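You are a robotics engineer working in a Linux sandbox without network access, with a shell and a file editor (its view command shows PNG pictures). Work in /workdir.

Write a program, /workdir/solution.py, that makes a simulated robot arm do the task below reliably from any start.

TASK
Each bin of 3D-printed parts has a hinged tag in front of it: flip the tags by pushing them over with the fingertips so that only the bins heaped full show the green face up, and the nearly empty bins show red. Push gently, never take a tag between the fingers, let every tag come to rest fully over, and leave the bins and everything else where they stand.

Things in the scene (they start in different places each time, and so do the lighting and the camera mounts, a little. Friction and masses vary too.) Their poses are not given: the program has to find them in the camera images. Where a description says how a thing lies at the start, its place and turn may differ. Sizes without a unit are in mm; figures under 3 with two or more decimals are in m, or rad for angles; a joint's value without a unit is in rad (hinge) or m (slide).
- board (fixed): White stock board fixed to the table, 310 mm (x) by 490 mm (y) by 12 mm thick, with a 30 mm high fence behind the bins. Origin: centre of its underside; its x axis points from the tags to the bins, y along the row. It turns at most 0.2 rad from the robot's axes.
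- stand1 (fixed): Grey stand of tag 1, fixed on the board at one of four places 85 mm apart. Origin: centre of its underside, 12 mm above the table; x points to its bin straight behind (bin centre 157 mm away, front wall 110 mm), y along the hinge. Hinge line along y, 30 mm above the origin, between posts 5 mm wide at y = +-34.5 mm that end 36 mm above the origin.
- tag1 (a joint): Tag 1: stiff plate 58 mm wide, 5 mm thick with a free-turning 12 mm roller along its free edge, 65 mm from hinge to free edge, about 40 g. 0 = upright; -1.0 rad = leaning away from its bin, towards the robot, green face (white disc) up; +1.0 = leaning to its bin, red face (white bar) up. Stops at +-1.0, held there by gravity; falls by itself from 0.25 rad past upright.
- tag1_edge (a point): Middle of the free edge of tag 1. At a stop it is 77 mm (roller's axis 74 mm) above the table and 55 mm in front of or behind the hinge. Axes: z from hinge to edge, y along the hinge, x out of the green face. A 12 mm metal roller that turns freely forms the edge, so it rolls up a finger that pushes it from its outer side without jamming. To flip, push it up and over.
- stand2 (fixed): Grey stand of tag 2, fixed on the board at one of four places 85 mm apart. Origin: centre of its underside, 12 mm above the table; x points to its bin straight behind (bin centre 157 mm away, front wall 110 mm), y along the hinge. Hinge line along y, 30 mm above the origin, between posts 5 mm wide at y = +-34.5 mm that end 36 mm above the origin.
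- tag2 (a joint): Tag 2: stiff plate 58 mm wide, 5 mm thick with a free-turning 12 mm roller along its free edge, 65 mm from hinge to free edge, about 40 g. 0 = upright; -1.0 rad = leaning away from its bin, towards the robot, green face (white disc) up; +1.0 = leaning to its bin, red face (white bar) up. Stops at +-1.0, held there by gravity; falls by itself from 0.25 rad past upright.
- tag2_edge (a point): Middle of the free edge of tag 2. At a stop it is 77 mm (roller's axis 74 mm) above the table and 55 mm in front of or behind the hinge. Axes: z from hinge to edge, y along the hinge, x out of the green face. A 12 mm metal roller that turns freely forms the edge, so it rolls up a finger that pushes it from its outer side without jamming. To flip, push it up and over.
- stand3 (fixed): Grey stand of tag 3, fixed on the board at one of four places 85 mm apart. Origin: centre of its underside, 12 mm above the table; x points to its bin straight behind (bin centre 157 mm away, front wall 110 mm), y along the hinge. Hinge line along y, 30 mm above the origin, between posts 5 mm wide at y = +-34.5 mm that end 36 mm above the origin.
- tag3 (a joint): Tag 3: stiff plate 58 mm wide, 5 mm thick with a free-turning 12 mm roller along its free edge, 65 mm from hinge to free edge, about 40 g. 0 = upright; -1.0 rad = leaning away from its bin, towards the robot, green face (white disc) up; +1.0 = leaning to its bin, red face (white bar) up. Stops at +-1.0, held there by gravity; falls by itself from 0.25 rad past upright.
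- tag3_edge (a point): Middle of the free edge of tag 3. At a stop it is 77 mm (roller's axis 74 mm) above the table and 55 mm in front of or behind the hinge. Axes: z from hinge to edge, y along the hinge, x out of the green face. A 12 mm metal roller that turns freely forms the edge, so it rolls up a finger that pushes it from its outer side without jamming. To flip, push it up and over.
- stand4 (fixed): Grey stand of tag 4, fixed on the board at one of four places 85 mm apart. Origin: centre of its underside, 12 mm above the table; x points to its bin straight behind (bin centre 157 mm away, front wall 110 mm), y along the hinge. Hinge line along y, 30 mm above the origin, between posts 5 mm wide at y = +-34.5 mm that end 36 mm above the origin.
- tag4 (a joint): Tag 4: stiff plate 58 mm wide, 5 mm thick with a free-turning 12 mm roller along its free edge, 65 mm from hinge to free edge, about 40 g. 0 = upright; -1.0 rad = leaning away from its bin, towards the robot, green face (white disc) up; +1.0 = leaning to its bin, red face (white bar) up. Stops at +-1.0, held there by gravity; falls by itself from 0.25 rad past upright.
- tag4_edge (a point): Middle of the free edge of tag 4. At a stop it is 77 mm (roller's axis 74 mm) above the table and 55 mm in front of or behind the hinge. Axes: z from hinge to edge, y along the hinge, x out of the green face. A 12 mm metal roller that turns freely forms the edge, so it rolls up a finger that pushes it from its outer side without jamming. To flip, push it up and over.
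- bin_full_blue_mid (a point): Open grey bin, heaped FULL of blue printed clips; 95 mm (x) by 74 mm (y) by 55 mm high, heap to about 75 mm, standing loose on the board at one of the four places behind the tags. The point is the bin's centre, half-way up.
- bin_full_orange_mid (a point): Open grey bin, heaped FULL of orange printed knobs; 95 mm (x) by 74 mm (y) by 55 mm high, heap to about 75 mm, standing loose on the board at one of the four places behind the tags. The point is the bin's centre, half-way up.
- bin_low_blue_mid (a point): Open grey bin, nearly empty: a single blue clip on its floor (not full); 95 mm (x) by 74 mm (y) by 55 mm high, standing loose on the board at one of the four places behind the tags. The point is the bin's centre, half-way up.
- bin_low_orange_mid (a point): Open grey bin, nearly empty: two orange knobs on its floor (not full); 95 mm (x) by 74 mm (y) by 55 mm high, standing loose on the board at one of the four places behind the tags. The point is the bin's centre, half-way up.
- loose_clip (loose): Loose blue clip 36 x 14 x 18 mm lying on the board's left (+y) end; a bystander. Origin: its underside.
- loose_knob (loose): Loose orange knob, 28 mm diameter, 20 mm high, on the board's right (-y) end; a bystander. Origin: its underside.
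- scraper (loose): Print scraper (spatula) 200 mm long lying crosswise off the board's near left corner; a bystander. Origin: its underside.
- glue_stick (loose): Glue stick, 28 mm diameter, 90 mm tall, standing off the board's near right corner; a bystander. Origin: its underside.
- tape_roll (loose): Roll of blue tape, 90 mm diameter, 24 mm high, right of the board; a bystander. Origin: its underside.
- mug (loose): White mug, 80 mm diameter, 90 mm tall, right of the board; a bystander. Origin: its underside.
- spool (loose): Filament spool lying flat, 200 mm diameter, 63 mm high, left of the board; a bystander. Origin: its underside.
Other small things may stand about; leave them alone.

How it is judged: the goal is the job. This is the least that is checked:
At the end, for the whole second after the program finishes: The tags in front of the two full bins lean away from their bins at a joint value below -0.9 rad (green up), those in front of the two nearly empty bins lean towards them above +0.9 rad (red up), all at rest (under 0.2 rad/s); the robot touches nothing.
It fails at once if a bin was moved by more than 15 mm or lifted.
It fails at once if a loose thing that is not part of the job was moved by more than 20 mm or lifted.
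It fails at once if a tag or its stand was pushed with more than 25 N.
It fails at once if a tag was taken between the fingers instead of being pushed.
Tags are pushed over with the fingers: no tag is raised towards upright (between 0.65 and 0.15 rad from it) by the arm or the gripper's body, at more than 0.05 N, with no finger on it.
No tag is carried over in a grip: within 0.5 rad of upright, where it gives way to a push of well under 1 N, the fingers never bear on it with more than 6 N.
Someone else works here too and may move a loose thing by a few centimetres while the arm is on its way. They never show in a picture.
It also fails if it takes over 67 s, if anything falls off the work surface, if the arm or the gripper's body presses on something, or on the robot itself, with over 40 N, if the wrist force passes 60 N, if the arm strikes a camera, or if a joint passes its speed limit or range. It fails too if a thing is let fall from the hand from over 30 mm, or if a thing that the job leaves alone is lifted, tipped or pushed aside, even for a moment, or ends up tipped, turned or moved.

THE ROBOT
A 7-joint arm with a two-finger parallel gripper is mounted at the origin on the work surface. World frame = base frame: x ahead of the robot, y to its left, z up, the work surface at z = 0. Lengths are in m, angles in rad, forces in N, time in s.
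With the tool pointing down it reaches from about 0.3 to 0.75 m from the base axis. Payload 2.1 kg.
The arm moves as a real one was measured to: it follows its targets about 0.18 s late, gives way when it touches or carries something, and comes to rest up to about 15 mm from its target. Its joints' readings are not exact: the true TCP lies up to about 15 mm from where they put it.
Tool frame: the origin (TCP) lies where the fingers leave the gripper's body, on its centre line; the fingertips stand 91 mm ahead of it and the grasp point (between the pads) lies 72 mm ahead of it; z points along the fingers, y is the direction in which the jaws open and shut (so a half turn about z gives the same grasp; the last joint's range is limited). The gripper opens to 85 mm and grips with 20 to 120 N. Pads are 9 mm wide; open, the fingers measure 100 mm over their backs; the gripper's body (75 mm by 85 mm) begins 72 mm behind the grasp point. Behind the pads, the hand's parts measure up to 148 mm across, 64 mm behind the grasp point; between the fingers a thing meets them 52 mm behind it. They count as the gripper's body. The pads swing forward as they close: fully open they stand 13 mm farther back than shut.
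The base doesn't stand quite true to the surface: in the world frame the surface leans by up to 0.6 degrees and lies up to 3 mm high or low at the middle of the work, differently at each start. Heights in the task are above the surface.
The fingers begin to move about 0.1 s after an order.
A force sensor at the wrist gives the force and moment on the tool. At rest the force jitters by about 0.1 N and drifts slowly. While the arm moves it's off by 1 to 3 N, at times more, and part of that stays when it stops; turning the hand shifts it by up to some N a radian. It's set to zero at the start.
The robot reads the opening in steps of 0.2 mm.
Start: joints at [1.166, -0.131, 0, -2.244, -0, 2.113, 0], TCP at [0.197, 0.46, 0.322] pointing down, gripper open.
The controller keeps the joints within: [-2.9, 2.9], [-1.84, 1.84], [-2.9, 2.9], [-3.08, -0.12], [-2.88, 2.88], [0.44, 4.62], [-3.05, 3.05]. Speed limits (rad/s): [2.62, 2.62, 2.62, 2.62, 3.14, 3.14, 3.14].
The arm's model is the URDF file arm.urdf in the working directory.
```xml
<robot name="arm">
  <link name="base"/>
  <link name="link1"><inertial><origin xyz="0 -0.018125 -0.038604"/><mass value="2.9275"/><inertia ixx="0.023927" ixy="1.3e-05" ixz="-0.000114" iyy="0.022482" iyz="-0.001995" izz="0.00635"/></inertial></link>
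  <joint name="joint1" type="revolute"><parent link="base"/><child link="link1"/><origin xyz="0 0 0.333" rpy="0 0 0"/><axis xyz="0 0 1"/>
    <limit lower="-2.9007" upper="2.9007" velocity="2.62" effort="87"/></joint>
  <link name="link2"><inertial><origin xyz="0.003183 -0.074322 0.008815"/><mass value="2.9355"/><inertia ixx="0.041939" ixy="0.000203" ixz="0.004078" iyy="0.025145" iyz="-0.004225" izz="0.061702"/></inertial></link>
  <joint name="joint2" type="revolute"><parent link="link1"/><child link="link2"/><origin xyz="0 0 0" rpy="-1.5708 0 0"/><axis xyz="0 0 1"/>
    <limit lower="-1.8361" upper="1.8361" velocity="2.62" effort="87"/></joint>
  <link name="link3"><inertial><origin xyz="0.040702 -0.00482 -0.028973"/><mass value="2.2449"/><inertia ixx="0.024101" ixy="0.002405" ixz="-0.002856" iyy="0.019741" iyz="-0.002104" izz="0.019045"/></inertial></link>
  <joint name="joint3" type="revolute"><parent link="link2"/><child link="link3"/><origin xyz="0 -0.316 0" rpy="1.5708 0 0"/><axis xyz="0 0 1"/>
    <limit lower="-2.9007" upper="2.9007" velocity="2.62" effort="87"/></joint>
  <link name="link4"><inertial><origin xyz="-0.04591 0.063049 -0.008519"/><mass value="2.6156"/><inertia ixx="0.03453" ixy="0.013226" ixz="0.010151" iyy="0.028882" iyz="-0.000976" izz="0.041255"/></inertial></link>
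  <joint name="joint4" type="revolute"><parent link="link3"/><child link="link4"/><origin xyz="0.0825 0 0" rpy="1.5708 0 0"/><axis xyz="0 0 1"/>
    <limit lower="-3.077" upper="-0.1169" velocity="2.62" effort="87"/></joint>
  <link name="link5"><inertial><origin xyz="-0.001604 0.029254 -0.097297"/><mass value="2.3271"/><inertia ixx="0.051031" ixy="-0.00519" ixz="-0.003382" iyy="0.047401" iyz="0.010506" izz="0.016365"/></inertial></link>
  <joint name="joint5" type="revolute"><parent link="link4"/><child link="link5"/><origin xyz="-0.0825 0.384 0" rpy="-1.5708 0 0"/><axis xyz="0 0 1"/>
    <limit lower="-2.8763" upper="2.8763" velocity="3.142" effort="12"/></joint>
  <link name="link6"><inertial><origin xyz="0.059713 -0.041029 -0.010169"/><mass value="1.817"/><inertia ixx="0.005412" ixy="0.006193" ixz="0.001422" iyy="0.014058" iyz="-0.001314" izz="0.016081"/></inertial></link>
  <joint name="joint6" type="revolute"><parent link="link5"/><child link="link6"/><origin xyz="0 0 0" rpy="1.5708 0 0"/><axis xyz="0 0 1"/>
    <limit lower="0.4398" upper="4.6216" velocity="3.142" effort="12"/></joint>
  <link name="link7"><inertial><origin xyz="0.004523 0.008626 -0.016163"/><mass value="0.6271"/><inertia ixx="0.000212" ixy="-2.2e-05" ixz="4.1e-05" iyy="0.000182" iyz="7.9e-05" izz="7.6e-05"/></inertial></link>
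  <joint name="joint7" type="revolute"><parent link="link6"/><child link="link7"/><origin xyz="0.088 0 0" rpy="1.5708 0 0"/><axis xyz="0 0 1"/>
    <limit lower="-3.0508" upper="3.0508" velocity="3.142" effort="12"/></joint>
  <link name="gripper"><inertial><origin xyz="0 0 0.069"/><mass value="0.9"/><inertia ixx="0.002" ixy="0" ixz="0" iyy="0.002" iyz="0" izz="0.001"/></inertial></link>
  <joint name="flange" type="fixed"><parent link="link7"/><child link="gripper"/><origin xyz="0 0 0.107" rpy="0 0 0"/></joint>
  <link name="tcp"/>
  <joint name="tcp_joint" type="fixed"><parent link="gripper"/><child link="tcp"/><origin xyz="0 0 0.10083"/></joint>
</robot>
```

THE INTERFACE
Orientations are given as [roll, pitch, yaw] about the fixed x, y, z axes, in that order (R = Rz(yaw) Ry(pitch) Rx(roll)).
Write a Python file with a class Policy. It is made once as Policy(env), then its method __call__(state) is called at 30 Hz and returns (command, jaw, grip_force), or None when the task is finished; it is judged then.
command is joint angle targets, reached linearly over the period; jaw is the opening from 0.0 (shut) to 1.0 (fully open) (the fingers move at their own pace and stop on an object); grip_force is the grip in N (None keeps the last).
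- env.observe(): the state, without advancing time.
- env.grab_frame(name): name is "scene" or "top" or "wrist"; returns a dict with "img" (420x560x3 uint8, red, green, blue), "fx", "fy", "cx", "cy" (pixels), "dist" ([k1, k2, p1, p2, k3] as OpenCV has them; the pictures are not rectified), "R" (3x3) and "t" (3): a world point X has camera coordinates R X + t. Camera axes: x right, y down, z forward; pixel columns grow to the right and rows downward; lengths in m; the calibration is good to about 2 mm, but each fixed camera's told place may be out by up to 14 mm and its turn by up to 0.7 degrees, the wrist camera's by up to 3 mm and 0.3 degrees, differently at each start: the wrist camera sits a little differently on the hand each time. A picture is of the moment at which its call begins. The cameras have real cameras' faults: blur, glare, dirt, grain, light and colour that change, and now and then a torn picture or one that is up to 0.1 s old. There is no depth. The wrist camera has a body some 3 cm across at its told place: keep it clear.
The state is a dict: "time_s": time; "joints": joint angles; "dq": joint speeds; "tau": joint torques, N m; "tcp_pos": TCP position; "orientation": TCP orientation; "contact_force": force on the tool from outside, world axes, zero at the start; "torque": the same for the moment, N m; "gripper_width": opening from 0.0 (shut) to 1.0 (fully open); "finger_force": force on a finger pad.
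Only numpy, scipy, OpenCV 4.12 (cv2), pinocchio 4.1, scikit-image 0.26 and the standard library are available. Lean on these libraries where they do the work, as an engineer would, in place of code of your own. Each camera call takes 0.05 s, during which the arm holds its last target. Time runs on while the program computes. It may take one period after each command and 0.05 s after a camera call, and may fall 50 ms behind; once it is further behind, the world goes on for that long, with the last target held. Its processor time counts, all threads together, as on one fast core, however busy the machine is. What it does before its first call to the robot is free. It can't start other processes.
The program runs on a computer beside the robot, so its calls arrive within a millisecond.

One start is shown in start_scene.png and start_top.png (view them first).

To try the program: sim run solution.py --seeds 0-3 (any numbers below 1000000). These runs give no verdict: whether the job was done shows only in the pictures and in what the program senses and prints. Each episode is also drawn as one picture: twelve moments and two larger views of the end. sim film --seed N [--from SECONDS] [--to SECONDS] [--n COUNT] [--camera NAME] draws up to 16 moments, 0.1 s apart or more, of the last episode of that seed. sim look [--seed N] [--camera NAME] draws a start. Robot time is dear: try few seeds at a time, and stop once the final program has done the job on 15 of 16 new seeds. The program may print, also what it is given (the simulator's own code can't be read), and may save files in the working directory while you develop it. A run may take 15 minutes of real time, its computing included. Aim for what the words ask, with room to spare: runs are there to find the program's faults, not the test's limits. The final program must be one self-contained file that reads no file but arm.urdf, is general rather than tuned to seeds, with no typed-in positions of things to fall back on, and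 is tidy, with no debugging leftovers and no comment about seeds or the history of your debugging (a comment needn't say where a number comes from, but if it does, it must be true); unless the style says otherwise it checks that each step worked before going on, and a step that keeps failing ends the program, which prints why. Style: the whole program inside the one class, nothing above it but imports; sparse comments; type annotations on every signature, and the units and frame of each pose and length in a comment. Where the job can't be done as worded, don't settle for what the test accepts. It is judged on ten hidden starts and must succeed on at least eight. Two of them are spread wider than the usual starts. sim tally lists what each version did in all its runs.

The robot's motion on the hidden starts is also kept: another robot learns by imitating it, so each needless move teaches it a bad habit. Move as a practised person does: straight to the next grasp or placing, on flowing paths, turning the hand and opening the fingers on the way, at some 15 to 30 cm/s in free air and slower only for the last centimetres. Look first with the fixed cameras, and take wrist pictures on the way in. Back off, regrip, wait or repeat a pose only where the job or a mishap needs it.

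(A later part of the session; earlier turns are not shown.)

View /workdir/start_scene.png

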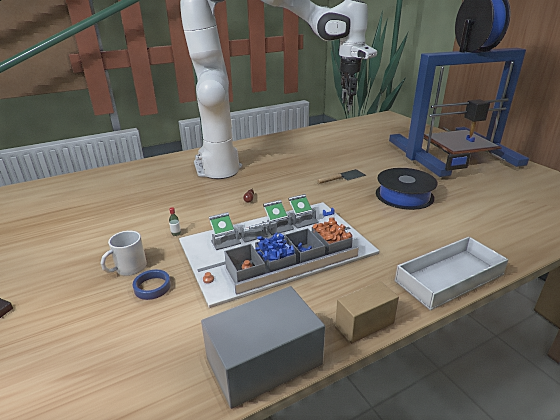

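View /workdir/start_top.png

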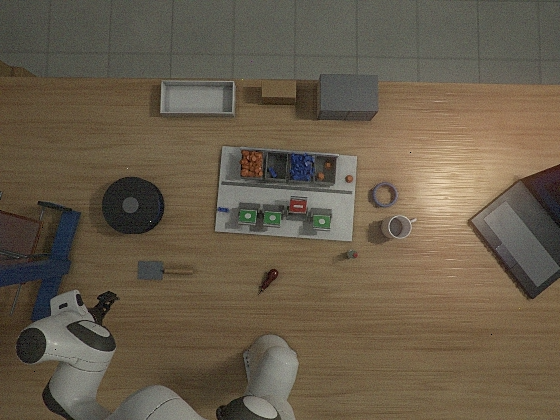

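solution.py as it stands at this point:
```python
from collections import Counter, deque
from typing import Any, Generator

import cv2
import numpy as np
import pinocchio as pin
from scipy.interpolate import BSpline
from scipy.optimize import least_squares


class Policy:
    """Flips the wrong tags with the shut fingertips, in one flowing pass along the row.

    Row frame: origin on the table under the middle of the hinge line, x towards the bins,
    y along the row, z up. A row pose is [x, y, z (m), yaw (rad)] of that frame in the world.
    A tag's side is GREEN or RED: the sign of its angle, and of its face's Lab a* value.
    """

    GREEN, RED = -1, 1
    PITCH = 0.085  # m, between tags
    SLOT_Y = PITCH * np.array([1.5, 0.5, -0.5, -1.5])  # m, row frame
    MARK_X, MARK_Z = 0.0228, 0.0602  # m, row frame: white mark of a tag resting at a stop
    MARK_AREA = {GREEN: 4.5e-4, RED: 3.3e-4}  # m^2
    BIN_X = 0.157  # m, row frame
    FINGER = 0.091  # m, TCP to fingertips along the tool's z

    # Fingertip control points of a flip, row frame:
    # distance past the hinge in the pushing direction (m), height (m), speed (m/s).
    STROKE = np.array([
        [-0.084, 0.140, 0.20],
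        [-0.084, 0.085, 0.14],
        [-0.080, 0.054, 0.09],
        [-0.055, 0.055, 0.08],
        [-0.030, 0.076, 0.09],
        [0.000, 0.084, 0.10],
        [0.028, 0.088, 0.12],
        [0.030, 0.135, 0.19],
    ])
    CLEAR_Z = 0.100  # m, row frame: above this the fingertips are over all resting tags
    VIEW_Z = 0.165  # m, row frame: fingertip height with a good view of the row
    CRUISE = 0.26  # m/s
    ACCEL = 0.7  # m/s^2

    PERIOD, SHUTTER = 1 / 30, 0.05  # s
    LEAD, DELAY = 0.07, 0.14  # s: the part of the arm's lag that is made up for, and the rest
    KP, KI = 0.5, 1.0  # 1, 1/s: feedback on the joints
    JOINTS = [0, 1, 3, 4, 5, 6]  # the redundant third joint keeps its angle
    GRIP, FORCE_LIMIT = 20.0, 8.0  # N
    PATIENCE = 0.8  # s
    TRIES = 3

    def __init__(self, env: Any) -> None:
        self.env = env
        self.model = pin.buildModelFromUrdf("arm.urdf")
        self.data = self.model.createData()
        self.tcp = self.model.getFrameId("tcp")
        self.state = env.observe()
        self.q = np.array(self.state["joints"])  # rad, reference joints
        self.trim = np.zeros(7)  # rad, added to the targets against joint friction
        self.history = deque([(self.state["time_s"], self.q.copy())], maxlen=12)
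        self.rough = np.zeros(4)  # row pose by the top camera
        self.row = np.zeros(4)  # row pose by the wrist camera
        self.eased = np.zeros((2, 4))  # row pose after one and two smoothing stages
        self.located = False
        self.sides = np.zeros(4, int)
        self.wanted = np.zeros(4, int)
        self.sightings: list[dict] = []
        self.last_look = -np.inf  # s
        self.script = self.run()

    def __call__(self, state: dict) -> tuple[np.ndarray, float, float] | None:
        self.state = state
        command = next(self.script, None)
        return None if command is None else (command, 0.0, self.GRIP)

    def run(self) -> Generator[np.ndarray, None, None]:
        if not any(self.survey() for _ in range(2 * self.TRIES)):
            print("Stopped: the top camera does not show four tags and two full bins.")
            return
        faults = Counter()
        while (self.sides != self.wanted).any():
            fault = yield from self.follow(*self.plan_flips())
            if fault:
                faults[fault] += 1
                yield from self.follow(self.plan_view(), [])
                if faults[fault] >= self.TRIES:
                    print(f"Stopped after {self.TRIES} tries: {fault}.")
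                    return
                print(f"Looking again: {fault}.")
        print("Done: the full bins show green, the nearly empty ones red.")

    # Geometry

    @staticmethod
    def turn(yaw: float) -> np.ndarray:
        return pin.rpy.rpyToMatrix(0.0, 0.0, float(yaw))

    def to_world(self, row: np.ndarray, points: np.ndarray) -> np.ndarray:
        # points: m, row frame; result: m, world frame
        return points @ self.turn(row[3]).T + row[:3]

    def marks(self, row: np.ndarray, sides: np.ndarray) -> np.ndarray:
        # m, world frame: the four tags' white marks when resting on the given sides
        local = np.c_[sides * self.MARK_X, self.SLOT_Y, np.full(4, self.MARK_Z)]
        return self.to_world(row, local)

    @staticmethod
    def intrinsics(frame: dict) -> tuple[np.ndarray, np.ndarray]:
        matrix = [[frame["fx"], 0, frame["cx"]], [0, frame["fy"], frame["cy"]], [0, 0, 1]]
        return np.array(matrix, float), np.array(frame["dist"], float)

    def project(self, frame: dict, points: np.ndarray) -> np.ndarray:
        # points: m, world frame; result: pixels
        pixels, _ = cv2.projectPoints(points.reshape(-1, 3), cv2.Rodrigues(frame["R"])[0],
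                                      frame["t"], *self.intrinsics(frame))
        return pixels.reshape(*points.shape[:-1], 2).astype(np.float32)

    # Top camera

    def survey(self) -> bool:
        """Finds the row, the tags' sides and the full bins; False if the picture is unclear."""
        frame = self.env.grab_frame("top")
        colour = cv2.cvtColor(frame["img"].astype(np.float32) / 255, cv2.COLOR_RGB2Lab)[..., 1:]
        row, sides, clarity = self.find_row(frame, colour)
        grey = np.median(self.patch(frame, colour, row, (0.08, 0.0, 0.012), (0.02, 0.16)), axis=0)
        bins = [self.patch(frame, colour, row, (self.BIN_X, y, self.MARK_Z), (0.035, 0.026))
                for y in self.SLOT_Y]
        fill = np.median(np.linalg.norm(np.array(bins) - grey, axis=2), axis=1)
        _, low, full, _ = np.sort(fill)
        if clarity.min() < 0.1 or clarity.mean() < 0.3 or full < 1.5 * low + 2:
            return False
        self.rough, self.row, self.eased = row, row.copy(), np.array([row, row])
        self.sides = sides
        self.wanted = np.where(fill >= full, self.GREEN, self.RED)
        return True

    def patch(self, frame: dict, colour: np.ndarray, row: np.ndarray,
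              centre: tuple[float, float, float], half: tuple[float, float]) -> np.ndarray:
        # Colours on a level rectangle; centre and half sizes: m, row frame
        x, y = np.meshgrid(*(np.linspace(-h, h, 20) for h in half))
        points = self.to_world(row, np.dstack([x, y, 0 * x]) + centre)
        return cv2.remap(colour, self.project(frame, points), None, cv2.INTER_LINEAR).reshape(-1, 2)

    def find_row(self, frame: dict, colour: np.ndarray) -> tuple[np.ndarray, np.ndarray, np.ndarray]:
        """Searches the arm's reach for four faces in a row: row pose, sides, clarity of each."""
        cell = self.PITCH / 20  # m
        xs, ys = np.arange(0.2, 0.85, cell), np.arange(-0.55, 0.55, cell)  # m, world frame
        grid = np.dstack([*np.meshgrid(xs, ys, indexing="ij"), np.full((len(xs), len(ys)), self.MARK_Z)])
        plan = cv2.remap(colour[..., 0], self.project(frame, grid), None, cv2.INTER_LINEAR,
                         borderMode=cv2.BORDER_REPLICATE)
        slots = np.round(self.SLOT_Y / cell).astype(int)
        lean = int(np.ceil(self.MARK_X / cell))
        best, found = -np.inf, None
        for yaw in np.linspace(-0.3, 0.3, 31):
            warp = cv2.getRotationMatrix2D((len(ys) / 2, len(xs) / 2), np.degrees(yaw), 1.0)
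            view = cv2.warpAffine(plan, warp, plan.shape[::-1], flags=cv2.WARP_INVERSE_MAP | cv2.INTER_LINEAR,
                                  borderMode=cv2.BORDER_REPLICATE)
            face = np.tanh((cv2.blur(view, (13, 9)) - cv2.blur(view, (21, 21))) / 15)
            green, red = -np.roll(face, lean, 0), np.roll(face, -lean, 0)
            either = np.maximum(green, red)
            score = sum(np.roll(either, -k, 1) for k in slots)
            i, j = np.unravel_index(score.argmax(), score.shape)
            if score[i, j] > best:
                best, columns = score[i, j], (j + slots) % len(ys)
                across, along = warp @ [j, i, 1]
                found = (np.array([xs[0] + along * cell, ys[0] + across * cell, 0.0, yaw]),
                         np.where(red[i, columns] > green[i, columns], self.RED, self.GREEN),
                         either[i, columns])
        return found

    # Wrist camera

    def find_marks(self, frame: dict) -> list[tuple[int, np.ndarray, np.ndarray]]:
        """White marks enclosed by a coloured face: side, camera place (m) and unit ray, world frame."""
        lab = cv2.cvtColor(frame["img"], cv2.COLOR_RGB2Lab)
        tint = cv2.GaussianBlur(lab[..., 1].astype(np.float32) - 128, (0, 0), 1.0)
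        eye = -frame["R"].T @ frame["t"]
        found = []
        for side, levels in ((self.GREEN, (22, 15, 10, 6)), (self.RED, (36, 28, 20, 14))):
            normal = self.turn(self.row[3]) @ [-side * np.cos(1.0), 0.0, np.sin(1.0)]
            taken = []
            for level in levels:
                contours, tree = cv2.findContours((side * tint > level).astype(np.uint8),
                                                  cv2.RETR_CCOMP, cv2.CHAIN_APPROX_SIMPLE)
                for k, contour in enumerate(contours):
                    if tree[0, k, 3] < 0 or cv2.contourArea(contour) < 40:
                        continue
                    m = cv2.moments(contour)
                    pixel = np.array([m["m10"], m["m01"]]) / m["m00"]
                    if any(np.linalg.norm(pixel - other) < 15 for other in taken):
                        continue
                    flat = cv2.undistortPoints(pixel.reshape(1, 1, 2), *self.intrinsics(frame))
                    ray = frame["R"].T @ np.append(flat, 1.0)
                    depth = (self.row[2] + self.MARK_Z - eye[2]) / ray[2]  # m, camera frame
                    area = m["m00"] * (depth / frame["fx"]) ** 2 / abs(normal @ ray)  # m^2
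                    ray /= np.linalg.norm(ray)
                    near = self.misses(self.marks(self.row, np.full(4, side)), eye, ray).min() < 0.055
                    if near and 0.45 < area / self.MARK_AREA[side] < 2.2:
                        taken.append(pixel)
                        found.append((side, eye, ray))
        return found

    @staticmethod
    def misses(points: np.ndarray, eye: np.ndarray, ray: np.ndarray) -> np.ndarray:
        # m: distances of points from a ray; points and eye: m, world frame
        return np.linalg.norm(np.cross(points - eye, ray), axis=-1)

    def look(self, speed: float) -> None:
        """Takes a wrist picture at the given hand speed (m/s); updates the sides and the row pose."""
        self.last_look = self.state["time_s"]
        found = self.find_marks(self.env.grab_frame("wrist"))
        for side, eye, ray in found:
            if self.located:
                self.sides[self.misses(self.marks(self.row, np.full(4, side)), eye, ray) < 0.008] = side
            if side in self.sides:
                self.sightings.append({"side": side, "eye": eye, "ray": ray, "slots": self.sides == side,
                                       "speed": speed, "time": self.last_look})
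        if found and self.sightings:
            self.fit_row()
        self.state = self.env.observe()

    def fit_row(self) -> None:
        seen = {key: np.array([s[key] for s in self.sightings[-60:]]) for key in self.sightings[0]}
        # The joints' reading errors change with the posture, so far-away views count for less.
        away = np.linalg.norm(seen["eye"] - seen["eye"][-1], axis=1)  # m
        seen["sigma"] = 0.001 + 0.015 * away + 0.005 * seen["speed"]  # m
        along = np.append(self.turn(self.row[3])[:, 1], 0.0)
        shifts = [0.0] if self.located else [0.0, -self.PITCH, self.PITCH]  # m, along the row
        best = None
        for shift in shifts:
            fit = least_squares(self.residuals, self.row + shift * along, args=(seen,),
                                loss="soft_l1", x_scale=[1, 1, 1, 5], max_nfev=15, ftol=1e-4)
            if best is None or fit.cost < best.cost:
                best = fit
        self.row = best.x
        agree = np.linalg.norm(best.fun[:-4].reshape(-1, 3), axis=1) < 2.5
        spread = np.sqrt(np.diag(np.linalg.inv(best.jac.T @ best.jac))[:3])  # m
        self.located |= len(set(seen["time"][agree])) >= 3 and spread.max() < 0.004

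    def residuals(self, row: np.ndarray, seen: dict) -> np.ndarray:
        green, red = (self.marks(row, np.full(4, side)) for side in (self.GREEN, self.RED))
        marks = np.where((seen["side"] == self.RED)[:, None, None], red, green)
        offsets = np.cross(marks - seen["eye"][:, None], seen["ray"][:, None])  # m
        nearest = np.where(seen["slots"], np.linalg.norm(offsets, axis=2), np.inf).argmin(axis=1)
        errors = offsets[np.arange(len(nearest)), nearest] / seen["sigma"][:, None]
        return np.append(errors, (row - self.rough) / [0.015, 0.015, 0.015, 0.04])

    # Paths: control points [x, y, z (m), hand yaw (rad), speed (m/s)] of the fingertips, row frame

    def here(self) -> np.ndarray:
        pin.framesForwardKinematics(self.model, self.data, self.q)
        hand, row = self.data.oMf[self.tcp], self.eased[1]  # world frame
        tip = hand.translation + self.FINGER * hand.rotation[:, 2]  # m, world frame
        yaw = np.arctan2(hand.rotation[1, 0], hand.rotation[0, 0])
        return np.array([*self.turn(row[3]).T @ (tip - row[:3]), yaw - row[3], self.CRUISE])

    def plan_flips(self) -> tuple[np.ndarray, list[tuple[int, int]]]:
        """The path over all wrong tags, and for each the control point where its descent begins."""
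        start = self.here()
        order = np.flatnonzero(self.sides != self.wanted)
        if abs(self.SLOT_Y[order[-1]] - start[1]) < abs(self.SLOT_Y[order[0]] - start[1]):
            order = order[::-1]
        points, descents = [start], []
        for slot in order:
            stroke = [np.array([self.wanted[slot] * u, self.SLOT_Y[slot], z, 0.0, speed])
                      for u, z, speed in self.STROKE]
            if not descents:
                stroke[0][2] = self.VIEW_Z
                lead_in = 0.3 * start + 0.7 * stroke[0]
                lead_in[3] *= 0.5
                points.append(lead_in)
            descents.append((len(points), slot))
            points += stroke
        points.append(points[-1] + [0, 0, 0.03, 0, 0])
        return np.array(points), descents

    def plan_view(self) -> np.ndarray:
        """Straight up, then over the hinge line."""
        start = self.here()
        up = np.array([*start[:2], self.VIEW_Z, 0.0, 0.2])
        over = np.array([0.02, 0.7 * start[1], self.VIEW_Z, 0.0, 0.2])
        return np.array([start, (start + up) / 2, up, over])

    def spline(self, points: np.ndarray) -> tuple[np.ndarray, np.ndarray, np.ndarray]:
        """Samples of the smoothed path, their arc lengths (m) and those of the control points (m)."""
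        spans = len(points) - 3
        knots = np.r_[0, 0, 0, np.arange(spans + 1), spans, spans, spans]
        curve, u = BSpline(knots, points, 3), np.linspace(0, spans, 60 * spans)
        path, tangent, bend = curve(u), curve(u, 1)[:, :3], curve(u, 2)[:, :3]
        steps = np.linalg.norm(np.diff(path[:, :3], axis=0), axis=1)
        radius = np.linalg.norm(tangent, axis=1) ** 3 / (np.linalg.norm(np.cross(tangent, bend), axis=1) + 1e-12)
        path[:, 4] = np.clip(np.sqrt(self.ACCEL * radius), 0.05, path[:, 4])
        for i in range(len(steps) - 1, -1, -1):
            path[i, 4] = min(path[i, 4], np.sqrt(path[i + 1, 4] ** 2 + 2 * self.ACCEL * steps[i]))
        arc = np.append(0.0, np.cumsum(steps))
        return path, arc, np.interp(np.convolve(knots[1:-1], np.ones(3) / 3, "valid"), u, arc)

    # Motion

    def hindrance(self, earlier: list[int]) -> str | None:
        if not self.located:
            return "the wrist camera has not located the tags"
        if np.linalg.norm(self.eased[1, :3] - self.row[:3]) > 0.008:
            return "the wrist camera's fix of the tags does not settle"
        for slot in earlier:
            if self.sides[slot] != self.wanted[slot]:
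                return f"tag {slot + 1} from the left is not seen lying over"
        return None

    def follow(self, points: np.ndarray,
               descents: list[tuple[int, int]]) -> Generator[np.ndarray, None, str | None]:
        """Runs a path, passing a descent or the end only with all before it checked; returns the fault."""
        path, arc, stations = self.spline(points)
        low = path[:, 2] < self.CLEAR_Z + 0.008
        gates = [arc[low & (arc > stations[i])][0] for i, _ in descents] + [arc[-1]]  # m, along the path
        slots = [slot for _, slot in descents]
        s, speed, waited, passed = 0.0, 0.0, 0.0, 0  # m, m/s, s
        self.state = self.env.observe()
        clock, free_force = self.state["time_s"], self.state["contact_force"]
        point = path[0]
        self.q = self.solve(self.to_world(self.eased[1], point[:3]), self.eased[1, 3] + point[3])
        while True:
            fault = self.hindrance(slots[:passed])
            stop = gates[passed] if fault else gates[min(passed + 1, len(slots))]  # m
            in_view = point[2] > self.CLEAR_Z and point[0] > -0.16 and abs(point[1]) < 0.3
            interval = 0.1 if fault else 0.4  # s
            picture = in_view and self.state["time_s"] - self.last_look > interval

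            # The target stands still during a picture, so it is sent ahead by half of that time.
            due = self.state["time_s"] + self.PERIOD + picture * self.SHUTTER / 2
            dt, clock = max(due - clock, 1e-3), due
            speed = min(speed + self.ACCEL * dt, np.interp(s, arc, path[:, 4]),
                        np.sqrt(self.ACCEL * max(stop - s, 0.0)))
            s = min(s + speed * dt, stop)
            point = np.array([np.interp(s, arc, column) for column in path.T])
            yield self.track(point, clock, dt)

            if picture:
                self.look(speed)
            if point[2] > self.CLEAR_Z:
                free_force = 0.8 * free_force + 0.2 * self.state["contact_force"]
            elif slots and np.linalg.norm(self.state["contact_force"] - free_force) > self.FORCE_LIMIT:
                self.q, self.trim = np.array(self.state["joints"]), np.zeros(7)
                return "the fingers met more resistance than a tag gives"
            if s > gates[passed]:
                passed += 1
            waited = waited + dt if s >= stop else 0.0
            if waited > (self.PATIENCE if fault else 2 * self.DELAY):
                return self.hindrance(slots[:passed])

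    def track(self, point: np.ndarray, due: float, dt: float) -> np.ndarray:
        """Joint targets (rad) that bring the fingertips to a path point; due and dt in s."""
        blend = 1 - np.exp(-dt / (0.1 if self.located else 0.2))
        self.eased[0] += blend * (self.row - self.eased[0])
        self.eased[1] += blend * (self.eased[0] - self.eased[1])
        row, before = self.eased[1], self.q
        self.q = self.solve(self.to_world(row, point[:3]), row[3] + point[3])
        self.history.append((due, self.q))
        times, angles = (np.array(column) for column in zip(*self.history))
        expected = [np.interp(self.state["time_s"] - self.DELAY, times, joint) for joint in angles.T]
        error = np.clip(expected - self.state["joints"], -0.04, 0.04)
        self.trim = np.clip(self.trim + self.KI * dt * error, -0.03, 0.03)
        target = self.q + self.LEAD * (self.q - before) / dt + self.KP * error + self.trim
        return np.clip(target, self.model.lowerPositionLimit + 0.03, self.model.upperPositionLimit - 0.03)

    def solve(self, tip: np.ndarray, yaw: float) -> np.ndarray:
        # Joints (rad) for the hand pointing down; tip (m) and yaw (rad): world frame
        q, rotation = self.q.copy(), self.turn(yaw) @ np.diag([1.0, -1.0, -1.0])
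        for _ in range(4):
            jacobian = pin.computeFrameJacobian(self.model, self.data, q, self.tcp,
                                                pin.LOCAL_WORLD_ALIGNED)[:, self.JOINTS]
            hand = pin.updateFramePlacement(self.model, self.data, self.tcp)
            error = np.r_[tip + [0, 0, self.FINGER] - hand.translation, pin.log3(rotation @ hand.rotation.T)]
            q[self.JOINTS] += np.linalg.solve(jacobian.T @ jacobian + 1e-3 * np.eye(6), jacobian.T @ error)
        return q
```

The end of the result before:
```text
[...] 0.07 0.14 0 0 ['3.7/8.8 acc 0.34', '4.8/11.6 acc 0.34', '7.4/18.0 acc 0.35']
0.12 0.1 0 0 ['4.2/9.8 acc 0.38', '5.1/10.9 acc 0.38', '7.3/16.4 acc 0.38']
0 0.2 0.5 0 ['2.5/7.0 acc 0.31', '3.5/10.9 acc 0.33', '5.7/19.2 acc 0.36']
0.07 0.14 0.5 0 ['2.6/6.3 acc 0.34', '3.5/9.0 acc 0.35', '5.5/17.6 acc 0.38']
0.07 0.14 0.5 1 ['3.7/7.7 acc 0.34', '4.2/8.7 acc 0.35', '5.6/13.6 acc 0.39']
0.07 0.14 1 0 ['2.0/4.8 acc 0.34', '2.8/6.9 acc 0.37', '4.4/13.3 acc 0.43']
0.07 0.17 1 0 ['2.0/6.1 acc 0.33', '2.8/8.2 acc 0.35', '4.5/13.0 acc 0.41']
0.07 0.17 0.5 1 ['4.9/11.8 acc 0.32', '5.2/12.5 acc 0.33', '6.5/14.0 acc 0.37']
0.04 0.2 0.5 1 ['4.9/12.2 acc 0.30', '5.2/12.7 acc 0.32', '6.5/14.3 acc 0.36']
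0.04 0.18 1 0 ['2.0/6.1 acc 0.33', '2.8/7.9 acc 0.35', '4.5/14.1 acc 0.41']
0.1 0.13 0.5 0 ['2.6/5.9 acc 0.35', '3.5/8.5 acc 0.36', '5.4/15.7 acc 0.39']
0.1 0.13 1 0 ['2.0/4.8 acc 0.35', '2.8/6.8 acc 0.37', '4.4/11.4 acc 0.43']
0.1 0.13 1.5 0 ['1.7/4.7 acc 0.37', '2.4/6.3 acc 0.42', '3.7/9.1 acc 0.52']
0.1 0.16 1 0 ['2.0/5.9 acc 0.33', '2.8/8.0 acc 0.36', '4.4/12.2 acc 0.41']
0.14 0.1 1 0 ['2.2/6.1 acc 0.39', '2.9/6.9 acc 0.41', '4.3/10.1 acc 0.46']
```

```bash
cd /workdir; python - <<'E'
s=open('solution.py').read()
s=s.replace("LEAD, DELAY = 0.07, 0.14","LEAD, DELAY = 0.10, 0.13")
s=s.replace("    KP, KI = 0.5, 1.0  # 1, 1/s: feedback on the joints\n","")
s=s.replace("        self.trim = np.zeros(7)  # rad, added to the targets against joint friction\n","")
s=s.replace('self.q, self.trim = np.array(self.state["joints"]), np.zeros(7)','self.q = np.array(self.state["joints"])')
s=s.replace("        self.trim = np.clip(self.trim + self.KI * dt * error, -0.03, 0.03)\n","")
s=s.replace("self.KP * error + self.trim","error").replace("-0.04, 0.04)","-0.05, 0.05)  # rad, mostly friction")
open('solution.py','w').write(s)
E
cat solution.py tail.py > dev.py; for s in 6 9 18 11; do sim run dev.py --seeds $s; done
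```

```text
seed 6: ran (11.57 s, 0.09 s of it while the program computed)
  peaks (forces smoothed over 0.04 s; joint_speed as a share of its limit): {'wrist_N': 1.82, 'joint_speed': 0.25}
  printed:
    Done: the full bins show green, the nearly empty ones red.
    r_486_-127 rough [ 0.486 -0.127  0.    -0.06 ] diff [ 4. -1. 10. 25.] [-1 -1  1 -1] [-1  1 -1  1]
seed 6 drawn, picture: /workdir/pics/film_6_6.png
1 run
seed 9: ran (6.77 s, 0.11 s of it while the program computed)
  peaks (forces smoothed over 0.04 s; joint_speed as a share of its limit): {'wrist_N': 1.79, 'joint_speed': 0.22}
  printed:
    Done: the full bins show green, the nearly empty ones red.
    r_550_26 rough [0.55  0.026 0.    0.1  ] diff [-12. -15.   7.  18.] [ 1 -1 -1 -1] [ 1 -1  1 -1]
seed 9 drawn, picture: /workdir/pics/film_7_9.png
1 run
seed 18: ran (11.43 s, 0.08 s of it while the program computed)
  peaks (forces smoothed over 0.04 s; joint_speed as a share of its limit): {'wrist_N': 1.95, 'joint_speed': 0.26}
  printed:
    Done: the full bins show green, the nearly empty ones red.
    r_516_163 rough [ 0.516  0.163  0.    -0.14 ] diff [  4. -14.   9. -10.] [-1  1 -1 -1] [-1 -1  1  1]
seed 18 drawn, picture: /workdir/pics/film_8_18.png
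1 run
seed 11: ran (11.86 s, 0.11 s of it while the program computed)
  peaks (forces smoothed over 0.04 s; joint_speed as a share of its limit): {'wrist_N': 2.11, 'joint_speed': 0.23}
  printed:
    Done: the full bins show green, the nearly empty ones red.
    r_479_-50 rough [ 0.479 -0.05   0.    -0.18 ] diff [19. -5.  0. 29.] [-1 -1 -1  1] [-1  1  1 -1]
seed 11 drawn, picture: /workdir/pics/film_9_11.png
1 run
```

```bash
cd /workdir; python an.py r_479_-50; cp w.png w1.png; python an.py r_516_163; cp w.png w2.png; python an.py r_486_-127; python -c "
import cv2,numpy as np
cv2.imwrite('w.png',np.vstack([cv2.imread(n) for n in ('w.png','w1.png','w2.png')]))"; sim film --seed 6 --from 2.6 --to 4.1 --n 16 --camera wrist
```

View /workdir/v.png

View /workdir/w.png

```text
0.00 [-369.  451.  232.] False [-1 -1 -1  1] [ 479.3  -49.6    0.  -180. ]
2.38 [-135.   85.  151.] False [-1 -1 -1  1] [ 496.5  -50.4   12.1 -169.2]
2.52 [-127.   66.  144.] False [-1 -1 -1  1] [ 501.9  -54.7    6.6 -170.3]
2.67 [-108.   46.  127.] False [-1 -1 -1  1] [ 498.7  -49.    10.9 -167.2]
2.83 [-99.  42. 115.] False [-1 -1 -1  1] [ 500.2  -49.3    6.8 -161.5]
2.98 [-94.  42. 104.] True [-1 -1 -1  1] [ 500.3  -49.2    6.9 -158.1]
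4.74 [17. 46. 98.] True [-1  1 -1  1] [ 501.9  -52.7    2.3 -146.9]
5.19 [  6.  19. 132.] True [-1  1 -1  1] [ 501.6  -53.4    2.3 -148. ]
5.64 [-65. -33. 126.] True [-1  1 -1  1] [ 501.3  -52.7    2.5 -145.9]
7.36 [ 19. -42.  94.] True [-1  1  1  1] [ 500.6  -53.6    2.1 -150.1]
7.81 [ 49. -76. 140.] True [-1  1  1  1] [ 500.1  -54.3    1.8 -151.7]
8.16 [  78. -120.  117.] True [-1  1  1  1] [ 499.4  -54.7    2.  -157.5]
9.78 [ -16. -128.   93.] True [-1  1  1  1] [ 499.7  -53.8    2.  -153.4]
9.93 [ -23. -127.  112.] True [-1  1  1 -1] [ 499.6  -53.8    1.7 -152.7]
10.38 [ -29. -125.  165.] True [-1  1  1 -1] [ 4.984e+02 -5.420e+01  1.000e-01 -1.514e+02]
0.00 [-357.  250.  232.] False [-1  1 -1 -1] [ 515.8  162.6    0.  -140. ]
1.23 [-187.  164.  191.] False [-1  1 -1 -1] [ 526.8  154.7   12.  -143.9]
1.38 [-154.  150.  183.] False [-1  1 -1 -1] [ 524.9  154.2   14.6 -140.8]
1.53 [-128.  136.  188.] False [-1  1 -1 -1] [ 528.4  150.4   10.  -164.9]
1.68 [-88. 121. 184.] True [-1  1 -1 -1] [ 525.2  151.7   13.3 -147.4]
2.13 [  5.  78. 171.] True [-1  1 -1 -1] [ 523.   150.1   15.1 -143.1]
2.58 [ 72.  44. 136.] True [-1  1 -1 -1] [ 522.2  148.6   14.4 -141.8]
4.30 [-16.  43.  92.] True [-1  1 -1 -1] [ 522.3  150.1   12.9 -143.9]
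4.45 [-23.  42. 109.] True [-1 -1 -1 -1] [ 522.1  150.3   12.8 -143.3]
4.90 [-62. -14. 133.] True [-1 -1 -1 -1] [ 521.7  150.6   12.4 -142.1]
5.12 [-79. -38. 119.] True [-1 -1 -1 -1] [ 521.5  150.5   11.5 -144.9]
6.73 [ 19. -42.  93.] True [-1 -1  1 -1] [ 521.1  150.1   11.9 -142.7]
7.18 [  5. -64. 132.] True [-1 -1  1 -1] [ 520.8  149.8   11.9 -144.1]
7.63 [ -66. -116.  127.] True [-1 -1  1 -1] [ 520.6  149.6   10.2 -146.1]
9.32 [  16. -126.   92.] True [-1 -1  1 -1] [ 520.7  149.6   10.7 -145.8]
9.47 [  27. -125.  107.] True [-1 -1  1  1] [ 520.3  149.3   10.3 -150.8]
9.92 [  30. -125.  166.] True [-1 -1  1  1] [ 519.3  148.2    8.8 -150.2]
0.00 [-323.  569.  232.] False [-1 -1  1 -1] [ 485.5 -127.1    0.   -60. ]
2.01 [-175.  231.  173.] False [-1 -1  1 -1] [ 497.1 -132.8   14.6  -54. ]
2.16 [-162.  200.  171.] False [-1 -1  1 -1] [ 496.9 -132.4   14.9  -49.6]
2.31 [-158.  172.  179.] False [-1 -1  1 -1] [ 506.1 -132.9    3.5  -32.8]
2.46 [-141.  138.  172.] False [-1 -1  1 -1] [ 502.3 -128.9    6.9  -37.6]
2.61 [-117.  105.  163.] False [-1 -1  1 -1] [ 496.4 -125.4   13.4  -37.2]
2.76 [-101.   79.  151.] True [-1 -1  1 -1] [ 494.7 -124.8   14.5  -35.3]
3.11 [-84.  45. 115.] True [-1 -1  1 -1] [ 493.9 -124.9   14.1  -26.5]
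4.72 [20. 43. 95.] True [-1  1  1 -1] [ 494.7 -126.3   13.1  -21.5]
5.17 [ 51.   8. 140.] True [-1  1  1 -1] [ 492.2 -127.7   14.4  -28.9]
5.53 [ 80. -35. 111.] True [-1  1  1 -1] [ 491.1 -128.6   14.7  -35.2]
7.11 [-16. -44.  92.] True [-1  1  1 -1] [ 491.7 -127.3   13.1  -34.9]
7.26 [-23. -45. 110.] True [-1  1 -1 -1] [ 491.2 -127.2   12.3  -35.6]
7.71 [ -64. -103.  134.] True [-1  1 -1 -1] [ 490.8 -127.1   11.2  -37.2]
7.92 [ -81. -124.  122.] True [-1  1 -1 -1] [ 490.6 -127.    11.3  -38.7]
9.51 [  16. -126.   92.] True [-1  1 -1  1] [ 490.7 -127.2   11.2  -41.4]
9.96 [  30. -128.  154.] True [-1  1 -1  1] [ 489.6 -127.9   10.3  -35.4]
picture: /workdir/pics/part_0_6.png
```

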